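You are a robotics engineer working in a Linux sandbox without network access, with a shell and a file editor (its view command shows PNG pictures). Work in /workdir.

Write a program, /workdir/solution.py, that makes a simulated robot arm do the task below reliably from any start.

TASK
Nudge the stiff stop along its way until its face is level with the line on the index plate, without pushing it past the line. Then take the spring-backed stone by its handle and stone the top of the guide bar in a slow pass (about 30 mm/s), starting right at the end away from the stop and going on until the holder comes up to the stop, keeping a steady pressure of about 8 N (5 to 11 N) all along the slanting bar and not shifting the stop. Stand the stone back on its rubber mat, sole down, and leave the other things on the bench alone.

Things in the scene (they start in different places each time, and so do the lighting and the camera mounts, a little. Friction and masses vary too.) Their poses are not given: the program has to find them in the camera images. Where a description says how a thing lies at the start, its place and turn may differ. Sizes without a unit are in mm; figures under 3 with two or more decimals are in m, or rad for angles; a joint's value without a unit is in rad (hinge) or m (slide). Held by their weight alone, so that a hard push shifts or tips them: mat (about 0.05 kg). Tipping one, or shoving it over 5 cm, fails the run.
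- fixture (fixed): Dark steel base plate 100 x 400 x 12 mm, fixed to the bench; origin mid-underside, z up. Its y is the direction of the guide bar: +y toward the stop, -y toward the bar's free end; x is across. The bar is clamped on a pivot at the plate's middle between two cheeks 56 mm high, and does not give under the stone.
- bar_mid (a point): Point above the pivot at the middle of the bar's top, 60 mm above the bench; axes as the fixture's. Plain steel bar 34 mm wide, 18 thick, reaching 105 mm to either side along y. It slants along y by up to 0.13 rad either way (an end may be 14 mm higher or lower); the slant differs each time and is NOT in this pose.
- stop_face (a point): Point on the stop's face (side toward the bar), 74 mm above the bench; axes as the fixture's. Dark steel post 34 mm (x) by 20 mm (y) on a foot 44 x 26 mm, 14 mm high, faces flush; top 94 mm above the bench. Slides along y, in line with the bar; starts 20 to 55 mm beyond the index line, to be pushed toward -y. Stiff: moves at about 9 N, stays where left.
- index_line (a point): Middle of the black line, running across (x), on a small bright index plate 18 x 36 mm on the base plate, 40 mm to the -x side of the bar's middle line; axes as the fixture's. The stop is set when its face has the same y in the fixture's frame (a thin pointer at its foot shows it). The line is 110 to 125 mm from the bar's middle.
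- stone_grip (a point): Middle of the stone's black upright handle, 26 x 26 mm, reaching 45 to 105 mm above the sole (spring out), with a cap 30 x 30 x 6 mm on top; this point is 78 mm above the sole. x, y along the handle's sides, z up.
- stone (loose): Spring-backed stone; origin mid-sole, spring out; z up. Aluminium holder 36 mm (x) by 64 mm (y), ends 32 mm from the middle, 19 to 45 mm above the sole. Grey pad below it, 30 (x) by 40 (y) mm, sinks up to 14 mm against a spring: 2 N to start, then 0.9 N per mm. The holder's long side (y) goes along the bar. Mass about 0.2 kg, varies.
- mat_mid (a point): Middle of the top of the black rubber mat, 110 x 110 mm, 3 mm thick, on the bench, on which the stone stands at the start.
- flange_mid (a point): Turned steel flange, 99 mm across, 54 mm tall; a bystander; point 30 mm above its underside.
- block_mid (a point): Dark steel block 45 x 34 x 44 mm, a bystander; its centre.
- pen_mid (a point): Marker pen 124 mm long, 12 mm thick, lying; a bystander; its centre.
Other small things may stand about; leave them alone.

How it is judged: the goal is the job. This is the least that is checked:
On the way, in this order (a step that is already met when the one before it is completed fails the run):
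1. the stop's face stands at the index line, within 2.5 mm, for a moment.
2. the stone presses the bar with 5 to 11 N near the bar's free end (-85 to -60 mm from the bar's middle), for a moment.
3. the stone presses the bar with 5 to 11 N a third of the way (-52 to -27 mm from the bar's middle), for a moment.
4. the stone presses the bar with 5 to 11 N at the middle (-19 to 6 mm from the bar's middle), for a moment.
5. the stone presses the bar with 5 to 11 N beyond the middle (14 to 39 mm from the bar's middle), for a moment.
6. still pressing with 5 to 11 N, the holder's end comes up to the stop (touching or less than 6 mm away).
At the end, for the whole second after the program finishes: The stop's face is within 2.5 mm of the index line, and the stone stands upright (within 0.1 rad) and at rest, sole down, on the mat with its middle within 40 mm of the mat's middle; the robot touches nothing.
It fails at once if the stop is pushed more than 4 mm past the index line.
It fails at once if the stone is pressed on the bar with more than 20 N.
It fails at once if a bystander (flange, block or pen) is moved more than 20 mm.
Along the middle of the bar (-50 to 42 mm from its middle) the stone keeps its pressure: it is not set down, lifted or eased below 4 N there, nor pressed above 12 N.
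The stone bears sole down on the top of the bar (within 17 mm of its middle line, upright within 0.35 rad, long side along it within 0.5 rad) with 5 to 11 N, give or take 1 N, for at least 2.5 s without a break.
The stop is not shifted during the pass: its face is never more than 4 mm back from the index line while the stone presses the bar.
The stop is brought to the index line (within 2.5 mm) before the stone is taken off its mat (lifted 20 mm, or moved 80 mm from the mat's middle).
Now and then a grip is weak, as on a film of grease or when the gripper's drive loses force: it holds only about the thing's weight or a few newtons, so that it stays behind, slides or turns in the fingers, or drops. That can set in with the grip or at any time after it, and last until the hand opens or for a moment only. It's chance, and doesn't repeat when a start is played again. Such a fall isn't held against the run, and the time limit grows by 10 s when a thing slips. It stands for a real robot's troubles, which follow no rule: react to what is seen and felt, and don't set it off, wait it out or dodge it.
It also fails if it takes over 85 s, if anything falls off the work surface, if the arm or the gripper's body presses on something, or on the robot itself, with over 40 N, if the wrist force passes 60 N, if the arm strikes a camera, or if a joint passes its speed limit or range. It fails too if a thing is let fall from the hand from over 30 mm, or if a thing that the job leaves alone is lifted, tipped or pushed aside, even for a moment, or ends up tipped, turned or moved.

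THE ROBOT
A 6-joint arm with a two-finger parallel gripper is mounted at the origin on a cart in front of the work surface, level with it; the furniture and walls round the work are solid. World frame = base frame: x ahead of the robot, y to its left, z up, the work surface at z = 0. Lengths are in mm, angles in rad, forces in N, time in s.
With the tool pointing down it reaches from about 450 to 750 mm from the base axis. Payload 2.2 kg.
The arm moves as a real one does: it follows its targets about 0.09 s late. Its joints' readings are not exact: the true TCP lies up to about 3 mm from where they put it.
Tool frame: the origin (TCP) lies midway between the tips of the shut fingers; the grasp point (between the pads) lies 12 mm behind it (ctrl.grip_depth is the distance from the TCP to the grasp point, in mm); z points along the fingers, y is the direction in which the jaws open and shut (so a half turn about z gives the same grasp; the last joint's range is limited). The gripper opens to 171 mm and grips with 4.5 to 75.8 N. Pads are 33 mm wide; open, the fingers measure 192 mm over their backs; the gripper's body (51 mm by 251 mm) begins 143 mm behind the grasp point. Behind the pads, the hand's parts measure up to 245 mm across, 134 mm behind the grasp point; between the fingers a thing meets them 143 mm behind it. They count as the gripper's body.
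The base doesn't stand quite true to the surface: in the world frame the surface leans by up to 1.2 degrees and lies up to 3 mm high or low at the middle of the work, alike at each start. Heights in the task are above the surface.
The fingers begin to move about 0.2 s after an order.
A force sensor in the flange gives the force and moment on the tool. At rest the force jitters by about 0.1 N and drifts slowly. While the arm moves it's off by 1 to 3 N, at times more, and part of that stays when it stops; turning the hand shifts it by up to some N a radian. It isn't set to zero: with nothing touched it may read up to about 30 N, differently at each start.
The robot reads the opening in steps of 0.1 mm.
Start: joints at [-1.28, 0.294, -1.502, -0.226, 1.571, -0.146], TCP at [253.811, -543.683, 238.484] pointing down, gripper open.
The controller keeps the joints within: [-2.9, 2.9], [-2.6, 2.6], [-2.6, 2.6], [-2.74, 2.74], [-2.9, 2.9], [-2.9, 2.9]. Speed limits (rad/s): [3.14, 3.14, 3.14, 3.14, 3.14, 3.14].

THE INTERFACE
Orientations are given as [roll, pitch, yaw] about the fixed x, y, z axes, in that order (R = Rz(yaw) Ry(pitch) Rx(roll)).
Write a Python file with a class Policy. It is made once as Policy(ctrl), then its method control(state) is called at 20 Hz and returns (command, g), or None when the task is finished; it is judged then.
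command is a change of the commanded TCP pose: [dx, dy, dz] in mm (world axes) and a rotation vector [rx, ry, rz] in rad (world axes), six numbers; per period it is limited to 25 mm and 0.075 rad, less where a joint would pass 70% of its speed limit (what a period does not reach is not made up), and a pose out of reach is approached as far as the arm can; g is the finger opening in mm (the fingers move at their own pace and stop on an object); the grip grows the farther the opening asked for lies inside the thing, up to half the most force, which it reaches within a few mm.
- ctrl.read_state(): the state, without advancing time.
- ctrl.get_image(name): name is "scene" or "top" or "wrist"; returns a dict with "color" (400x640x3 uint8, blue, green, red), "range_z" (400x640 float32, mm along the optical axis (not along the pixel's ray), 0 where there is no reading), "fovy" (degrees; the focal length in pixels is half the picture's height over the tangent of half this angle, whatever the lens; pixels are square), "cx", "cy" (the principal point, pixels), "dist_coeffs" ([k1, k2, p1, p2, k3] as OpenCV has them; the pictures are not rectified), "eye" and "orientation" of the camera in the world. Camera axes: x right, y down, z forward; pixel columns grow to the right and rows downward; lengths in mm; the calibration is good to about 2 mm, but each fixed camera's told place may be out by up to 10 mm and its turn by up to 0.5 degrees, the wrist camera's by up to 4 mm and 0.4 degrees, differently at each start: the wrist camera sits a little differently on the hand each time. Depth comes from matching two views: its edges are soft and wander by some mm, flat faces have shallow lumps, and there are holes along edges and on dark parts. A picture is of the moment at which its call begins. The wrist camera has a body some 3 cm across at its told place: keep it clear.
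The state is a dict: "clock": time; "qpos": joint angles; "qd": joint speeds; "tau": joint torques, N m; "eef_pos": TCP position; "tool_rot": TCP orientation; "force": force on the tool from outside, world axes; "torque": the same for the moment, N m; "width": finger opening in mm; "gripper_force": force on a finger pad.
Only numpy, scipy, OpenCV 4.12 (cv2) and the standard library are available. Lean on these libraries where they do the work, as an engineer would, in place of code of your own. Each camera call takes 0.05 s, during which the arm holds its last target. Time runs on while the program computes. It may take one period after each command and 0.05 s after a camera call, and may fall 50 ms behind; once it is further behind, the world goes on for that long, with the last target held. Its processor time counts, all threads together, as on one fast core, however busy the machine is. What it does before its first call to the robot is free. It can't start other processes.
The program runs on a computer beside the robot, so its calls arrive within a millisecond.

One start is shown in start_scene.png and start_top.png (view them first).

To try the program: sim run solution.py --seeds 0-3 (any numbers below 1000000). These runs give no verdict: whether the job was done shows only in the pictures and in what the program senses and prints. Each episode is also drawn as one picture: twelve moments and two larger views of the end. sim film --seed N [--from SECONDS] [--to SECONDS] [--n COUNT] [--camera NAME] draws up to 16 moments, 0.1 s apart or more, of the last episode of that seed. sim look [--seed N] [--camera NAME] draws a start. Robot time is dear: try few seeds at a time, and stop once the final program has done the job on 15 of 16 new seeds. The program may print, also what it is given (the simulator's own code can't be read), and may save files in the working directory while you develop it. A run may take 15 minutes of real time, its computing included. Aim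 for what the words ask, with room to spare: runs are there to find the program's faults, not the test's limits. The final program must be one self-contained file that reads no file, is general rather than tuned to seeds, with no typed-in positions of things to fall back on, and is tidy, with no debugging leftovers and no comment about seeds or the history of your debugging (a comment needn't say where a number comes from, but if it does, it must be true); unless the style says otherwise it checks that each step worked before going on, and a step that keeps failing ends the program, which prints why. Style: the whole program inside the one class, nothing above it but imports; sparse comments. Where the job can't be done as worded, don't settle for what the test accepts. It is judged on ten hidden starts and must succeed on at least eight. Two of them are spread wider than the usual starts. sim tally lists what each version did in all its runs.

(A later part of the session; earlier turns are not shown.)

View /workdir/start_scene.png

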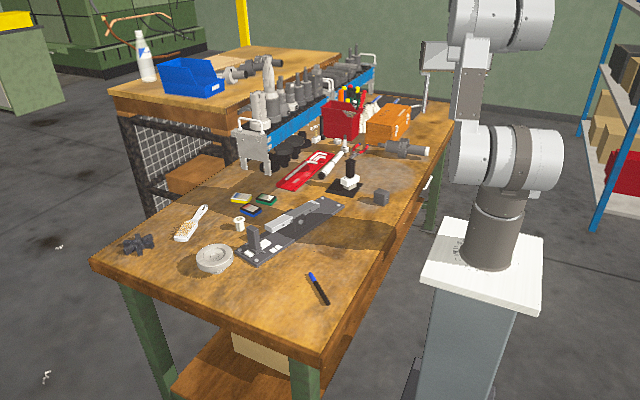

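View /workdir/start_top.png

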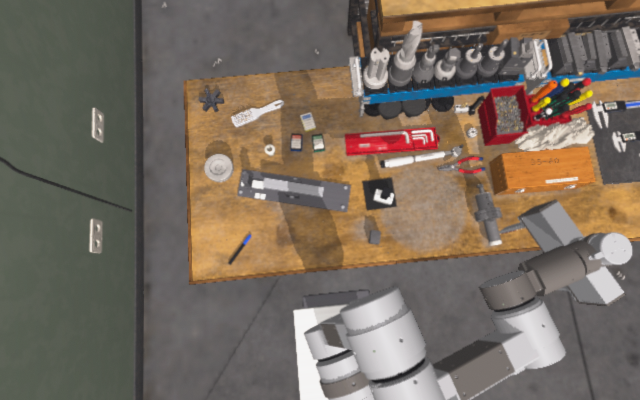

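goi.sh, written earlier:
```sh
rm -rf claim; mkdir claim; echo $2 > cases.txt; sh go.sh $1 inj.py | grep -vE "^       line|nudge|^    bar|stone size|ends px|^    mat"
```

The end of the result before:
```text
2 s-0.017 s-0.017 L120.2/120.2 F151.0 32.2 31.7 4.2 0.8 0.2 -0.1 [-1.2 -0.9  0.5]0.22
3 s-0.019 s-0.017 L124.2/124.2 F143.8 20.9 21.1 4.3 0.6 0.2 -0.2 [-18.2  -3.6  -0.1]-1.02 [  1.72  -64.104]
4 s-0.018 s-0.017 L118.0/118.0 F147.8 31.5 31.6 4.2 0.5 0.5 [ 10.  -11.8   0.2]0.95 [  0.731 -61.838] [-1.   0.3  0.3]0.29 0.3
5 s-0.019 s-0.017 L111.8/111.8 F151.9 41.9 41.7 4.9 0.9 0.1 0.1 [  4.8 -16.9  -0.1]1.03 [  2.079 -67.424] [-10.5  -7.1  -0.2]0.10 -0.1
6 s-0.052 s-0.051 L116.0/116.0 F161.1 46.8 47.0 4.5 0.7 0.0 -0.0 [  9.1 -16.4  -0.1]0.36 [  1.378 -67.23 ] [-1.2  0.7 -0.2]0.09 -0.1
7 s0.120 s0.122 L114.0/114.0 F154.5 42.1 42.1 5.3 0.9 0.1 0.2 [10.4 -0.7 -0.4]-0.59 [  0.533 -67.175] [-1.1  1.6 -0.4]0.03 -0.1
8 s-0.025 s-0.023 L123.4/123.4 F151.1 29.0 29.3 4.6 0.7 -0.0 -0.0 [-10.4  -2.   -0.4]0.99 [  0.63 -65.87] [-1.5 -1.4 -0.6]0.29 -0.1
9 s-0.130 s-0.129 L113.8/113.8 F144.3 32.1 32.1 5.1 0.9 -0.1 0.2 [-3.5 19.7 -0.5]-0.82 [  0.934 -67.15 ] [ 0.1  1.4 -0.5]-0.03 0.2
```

```bash
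cd /workdir; sh goi.sh 6,17,23,29 "F D Im C"
```

```text
seed 6: ran (72.49 s, 0.89 s of it while the program computed)
  peaks (forces smoothed over 0.04 s; joint_speed as a share of its limit): {'wrist_N': 13.76, 'joint_speed': 0.53}
  printed:
    CASE F
    The stop stands +0.1 mm from the line
    Stoned the bar with 7.4 to 8.8 N; met the stop +0.1 mm from where it was seen
    inject 47.6917 [  -0.81 -107.02   51.85]
    At 48.0 s the stone slipped
    At 50.1 s the stone no longer stood between the fingers
    The stone stands 2 mm from the mat's middle
    The stop stands +0.4 mm from the line
    saved 12 t 71.1417
seed 17: ran (70.01 s, 1.41 s of it while the program computed)
  peaks (forces smoothed over 0.04 s; joint_speed as a share of its limit): {'wrist_N': 14.07, 'joint_speed': 0.52}
  printed:
    CASE C
    The stop stands -0.3 mm from the line
    inject 30.7417 [  -0.65 -151.6    50.88]
    At 31.0 s the stone slipped
    At 33.0 s the stone no longer stood between the fingers
    Stoned the bar with 7.2 to 8.4 N; met the stop +0.4 mm from where it was seen
    The stone stands 1 mm from the mat's middle
    The stop stands -0.2 mm from the line
    saved 10 t 68.5917
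seed 23: ran (64.77 s, 0.72 s of it while the program computed)
  peaks (forces smoothed over 0.04 s; joint_speed as a share of its limit): {'wrist_N': 13.53, 'joint_speed': 0.5}
  printed:
    CASE Im
    The stop stands +0.1 mm from the line
    Stoned the bar with 7.6 to 8.6 N; met the stop +0.4 mm from where it was seen
    inject 48.8167 [ -10.11 -199.56  -14.01]
    At 49.1 s the stone slipped
    The stone stands 3 mm from the mat's middle
    The stop stands -0.0 mm from the line
    saved 11 t 63.4167
seed 29: ran (60.49 s, 1.09 s of it while the program computed)
  peaks (forces smoothed over 0.04 s; joint_speed as a share of its limit): {'wrist_N': 14.05, 'joint_speed': 0.54}
  printed:
    CASE D
    The stop stands +0.0 mm from the line
    inject 37.3417 [  0.46 -19.67  38.33]
    Stoned the bar with 7.1 to 8.7 N; met the stop +1.7 mm from where it was seen
    At 42.9 s the stone slipped
    The stone stands 2 mm from the mat's middle
    The stop stands +0.0 mm from the line
    saved 13 t 59.1417
seed 6 drawn, picture: /workdir/pics/film_42_6.png
seed 17 drawn, picture: /workdir/pics/film_42_17.png
seed 23 drawn, picture: /workdir/pics/film_42_23.png
seed 29 drawn, picture: /workdir/pics/film_42_29.png
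4 run
```

```bash
cd /workdir; sim run solution.py --seeds 100-107
```

```text
seed 100: ran (58.92 s, 1.12 s of it while the program computed)
  peaks (forces smoothed over 0.04 s; joint_speed as a share of its limit): {'wrist_N': 14.41, 'joint_speed': 0.52}
  printed:
    The stop stands -0.1 mm from the line
    Stoned the bar with 7.3 to 8.3 N; met the stop +0.8 mm from where it was seen
    The stone stands 1 mm from the mat's middle
    The stop stands +0.0 mm from the line
seed 101: ran (61.43 s, 1.07 s of it while the program computed)
  peaks (forces smoothed over 0.04 s; joint_speed as a share of its limit): {'wrist_N': 12.96, 'joint_speed': 0.54}
  printed:
    The stop stands +0.2 mm from the line
    Stoned the bar with 7.0 to 8.2 N; met the stop -0.2 mm from where it was seen
    At 45.0 s the stone slipped
    The stone stands 1 mm from the mat's middle
    The stop stands +0.1 mm from the line
seed 102: ran (58.7 s, 1.1 s of it while the program computed)
  peaks (forces smoothed over 0.04 s; joint_speed as a share of its limit): {'wrist_N': 13.54, 'joint_speed': 0.54}
  printed:
    The stop stands +0.1 mm from the line
    Stoned the bar with 7.1 to 8.6 N; met the stop +1.1 mm from where it was seen
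    The stone stands 1 mm from the mat's middle
    The stop stands -0.1 mm from the line
seed 103: ran (55.68 s, 0.72 s of it while the program computed)
  peaks (forces smoothed over 0.04 s; joint_speed as a share of its limit): {'wrist_N': 12.84, 'joint_speed': 0.53}
  printed:
    The stop stands +0.1 mm from the line
    Stoned the bar with 7.1 to 8.4 N; met the stop +0.6 mm from where it was seen
    The stone stands 0 mm from the mat's middle
    The stop stands +0.1 mm from the line
seed 104: ran (70.8 s, 1.1 s of it while the program computed)
  peaks (forces smoothed over 0.04 s; joint_speed as a share of its limit): {'wrist_N': 13.47, 'joint_speed': 0.52}
  printed:
    The stop stands -0.4 mm from the line
    At 27.3 s the stone slipped
    Stoned the bar with 7.4 to 8.7 N; met the stop +0.5 mm from where it was seen
    At 56.0 s the stone slipped
    The stone stands 2 mm from the mat's middle
    The stop stands -0.1 mm from the line
seed 105: ran (60.77 s, 1.02 s of it while the program computed)
  peaks (forces smoothed over 0.04 s; joint_speed as a share of its limit): {'wrist_N': 13.99, 'joint_speed': 0.5}
  printed:
    The stop stands +0.1 mm from the line
    Stoned the bar with 7.3 to 8.7 N; met the stop -0.5 mm from where it was seen
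    The stone stands 1 mm from the mat's middle
    The stop stands +0.1 mm from the line
seed 106: ran (58.98 s, 1.08 s of it while the program computed)
  peaks (forces smoothed over 0.04 s; joint_speed as a share of its limit): {'wrist_N': 14.37, 'joint_speed': 0.54}
  printed:
    The stop stands +0.2 mm from the line
    Stoned the bar with 6.3 to 8.8 N; met the stop -1.2 mm from where it was seen
    The stone stands 2 mm from the mat's middle
    The stop stands -0.1 mm from the line
seed 107: ran (58.61 s, 1.16 s of it while the program computed)
  peaks (forces smoothed over 0.04 s; joint_speed as a share of its limit): {'wrist_N': 13.22, 'joint_speed': 0.55}
  printed:
    The stop stands +0.1 mm from the line
    Stoned the bar with 7.2 to 8.5 N; met the stop -0.7 mm from where it was seen
    The stone stands 2 mm from the mat's middle
    The stop stands +0.1 mm from the line
seed 100 drawn, picture: /workdir/pics/film_50_100.png
seed 101 drawn, picture: /workdir/pics/film_50_101.png
seed 102 drawn, picture: /workdir/pics/film_50_102.png
seed 103 drawn, picture: /workdir/pics/film_50_103.png
seed 104 drawn, picture: /workdir/pics/film_50_104.png
seed 105 drawn, picture: /workdir/pics/film_50_105.png
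seed 106 drawn, picture: /workdir/pics/film_50_106.png
seed 107 drawn, picture: /workdir/pics/film_50_107.png
8 run
```

```bash
cd /workdir; sim film --seed 101 --from 42.5 --to 50 --n 16 --camera wrist; sim film --seed 104 --from 26 --to 32 --n 8 --camera wrist; sim film --seed 104 --from 55 --to 61 --n 8 --camera wrist; ls -t pics | head -3
```

View /workdir/pics/film_50_104.png

```text
picture: /workdir/pics/part_2_101.png
picture: /workdir/pics/part_3_104.png
picture: /workdir/pics/part_4_104.png
part_4_104.png
part_3_104.png
part_2_101.png
```

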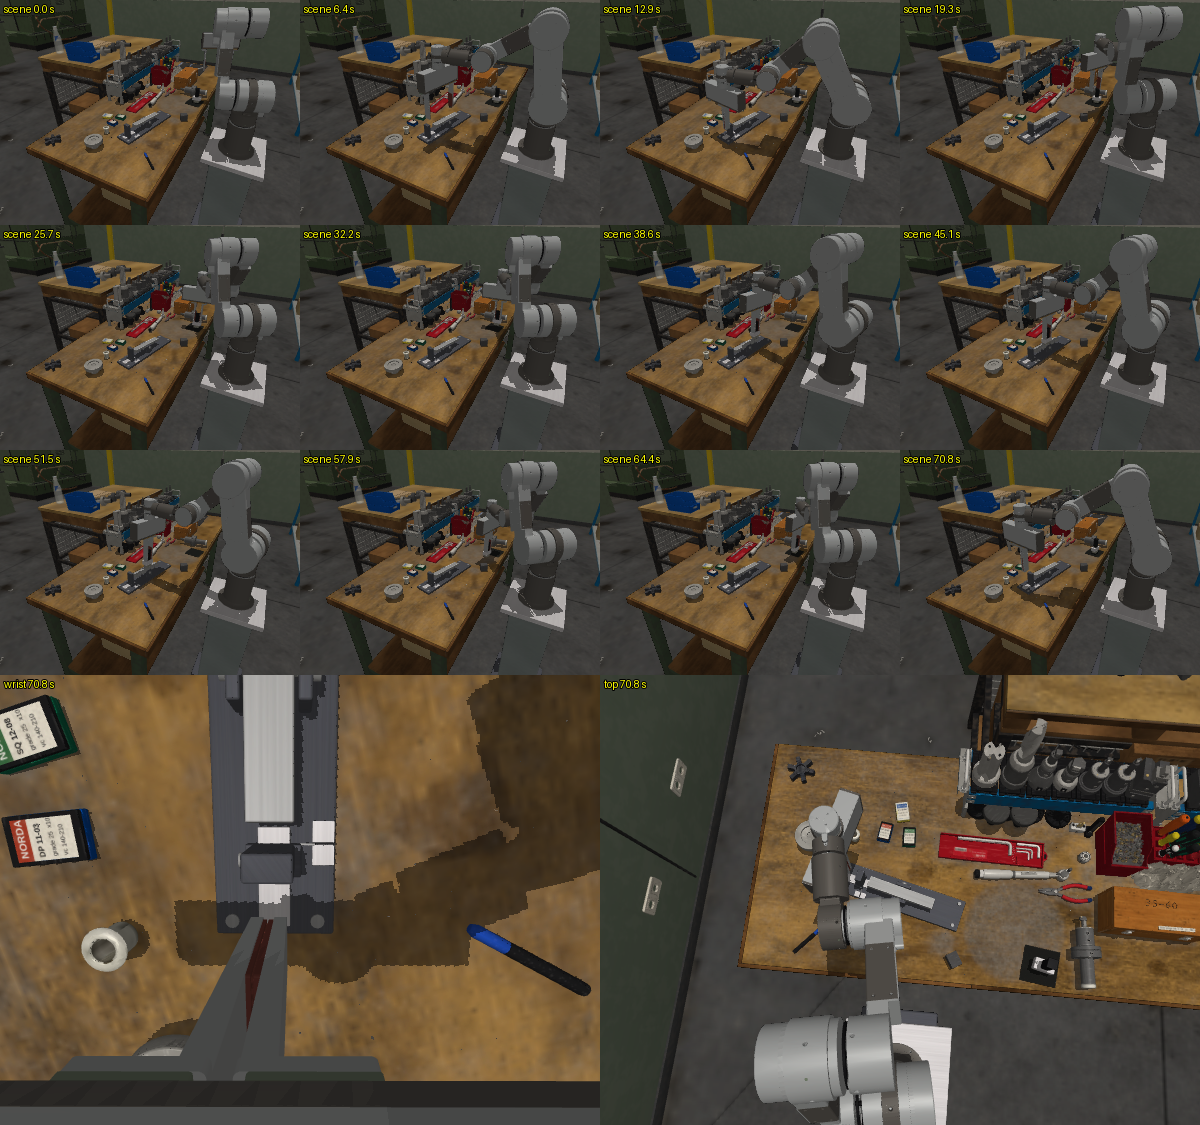

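View /workdir/pics/part_2_101.png

View /workdir/pics/part_3_104.png

View /workdir/pics/part_4_104.png

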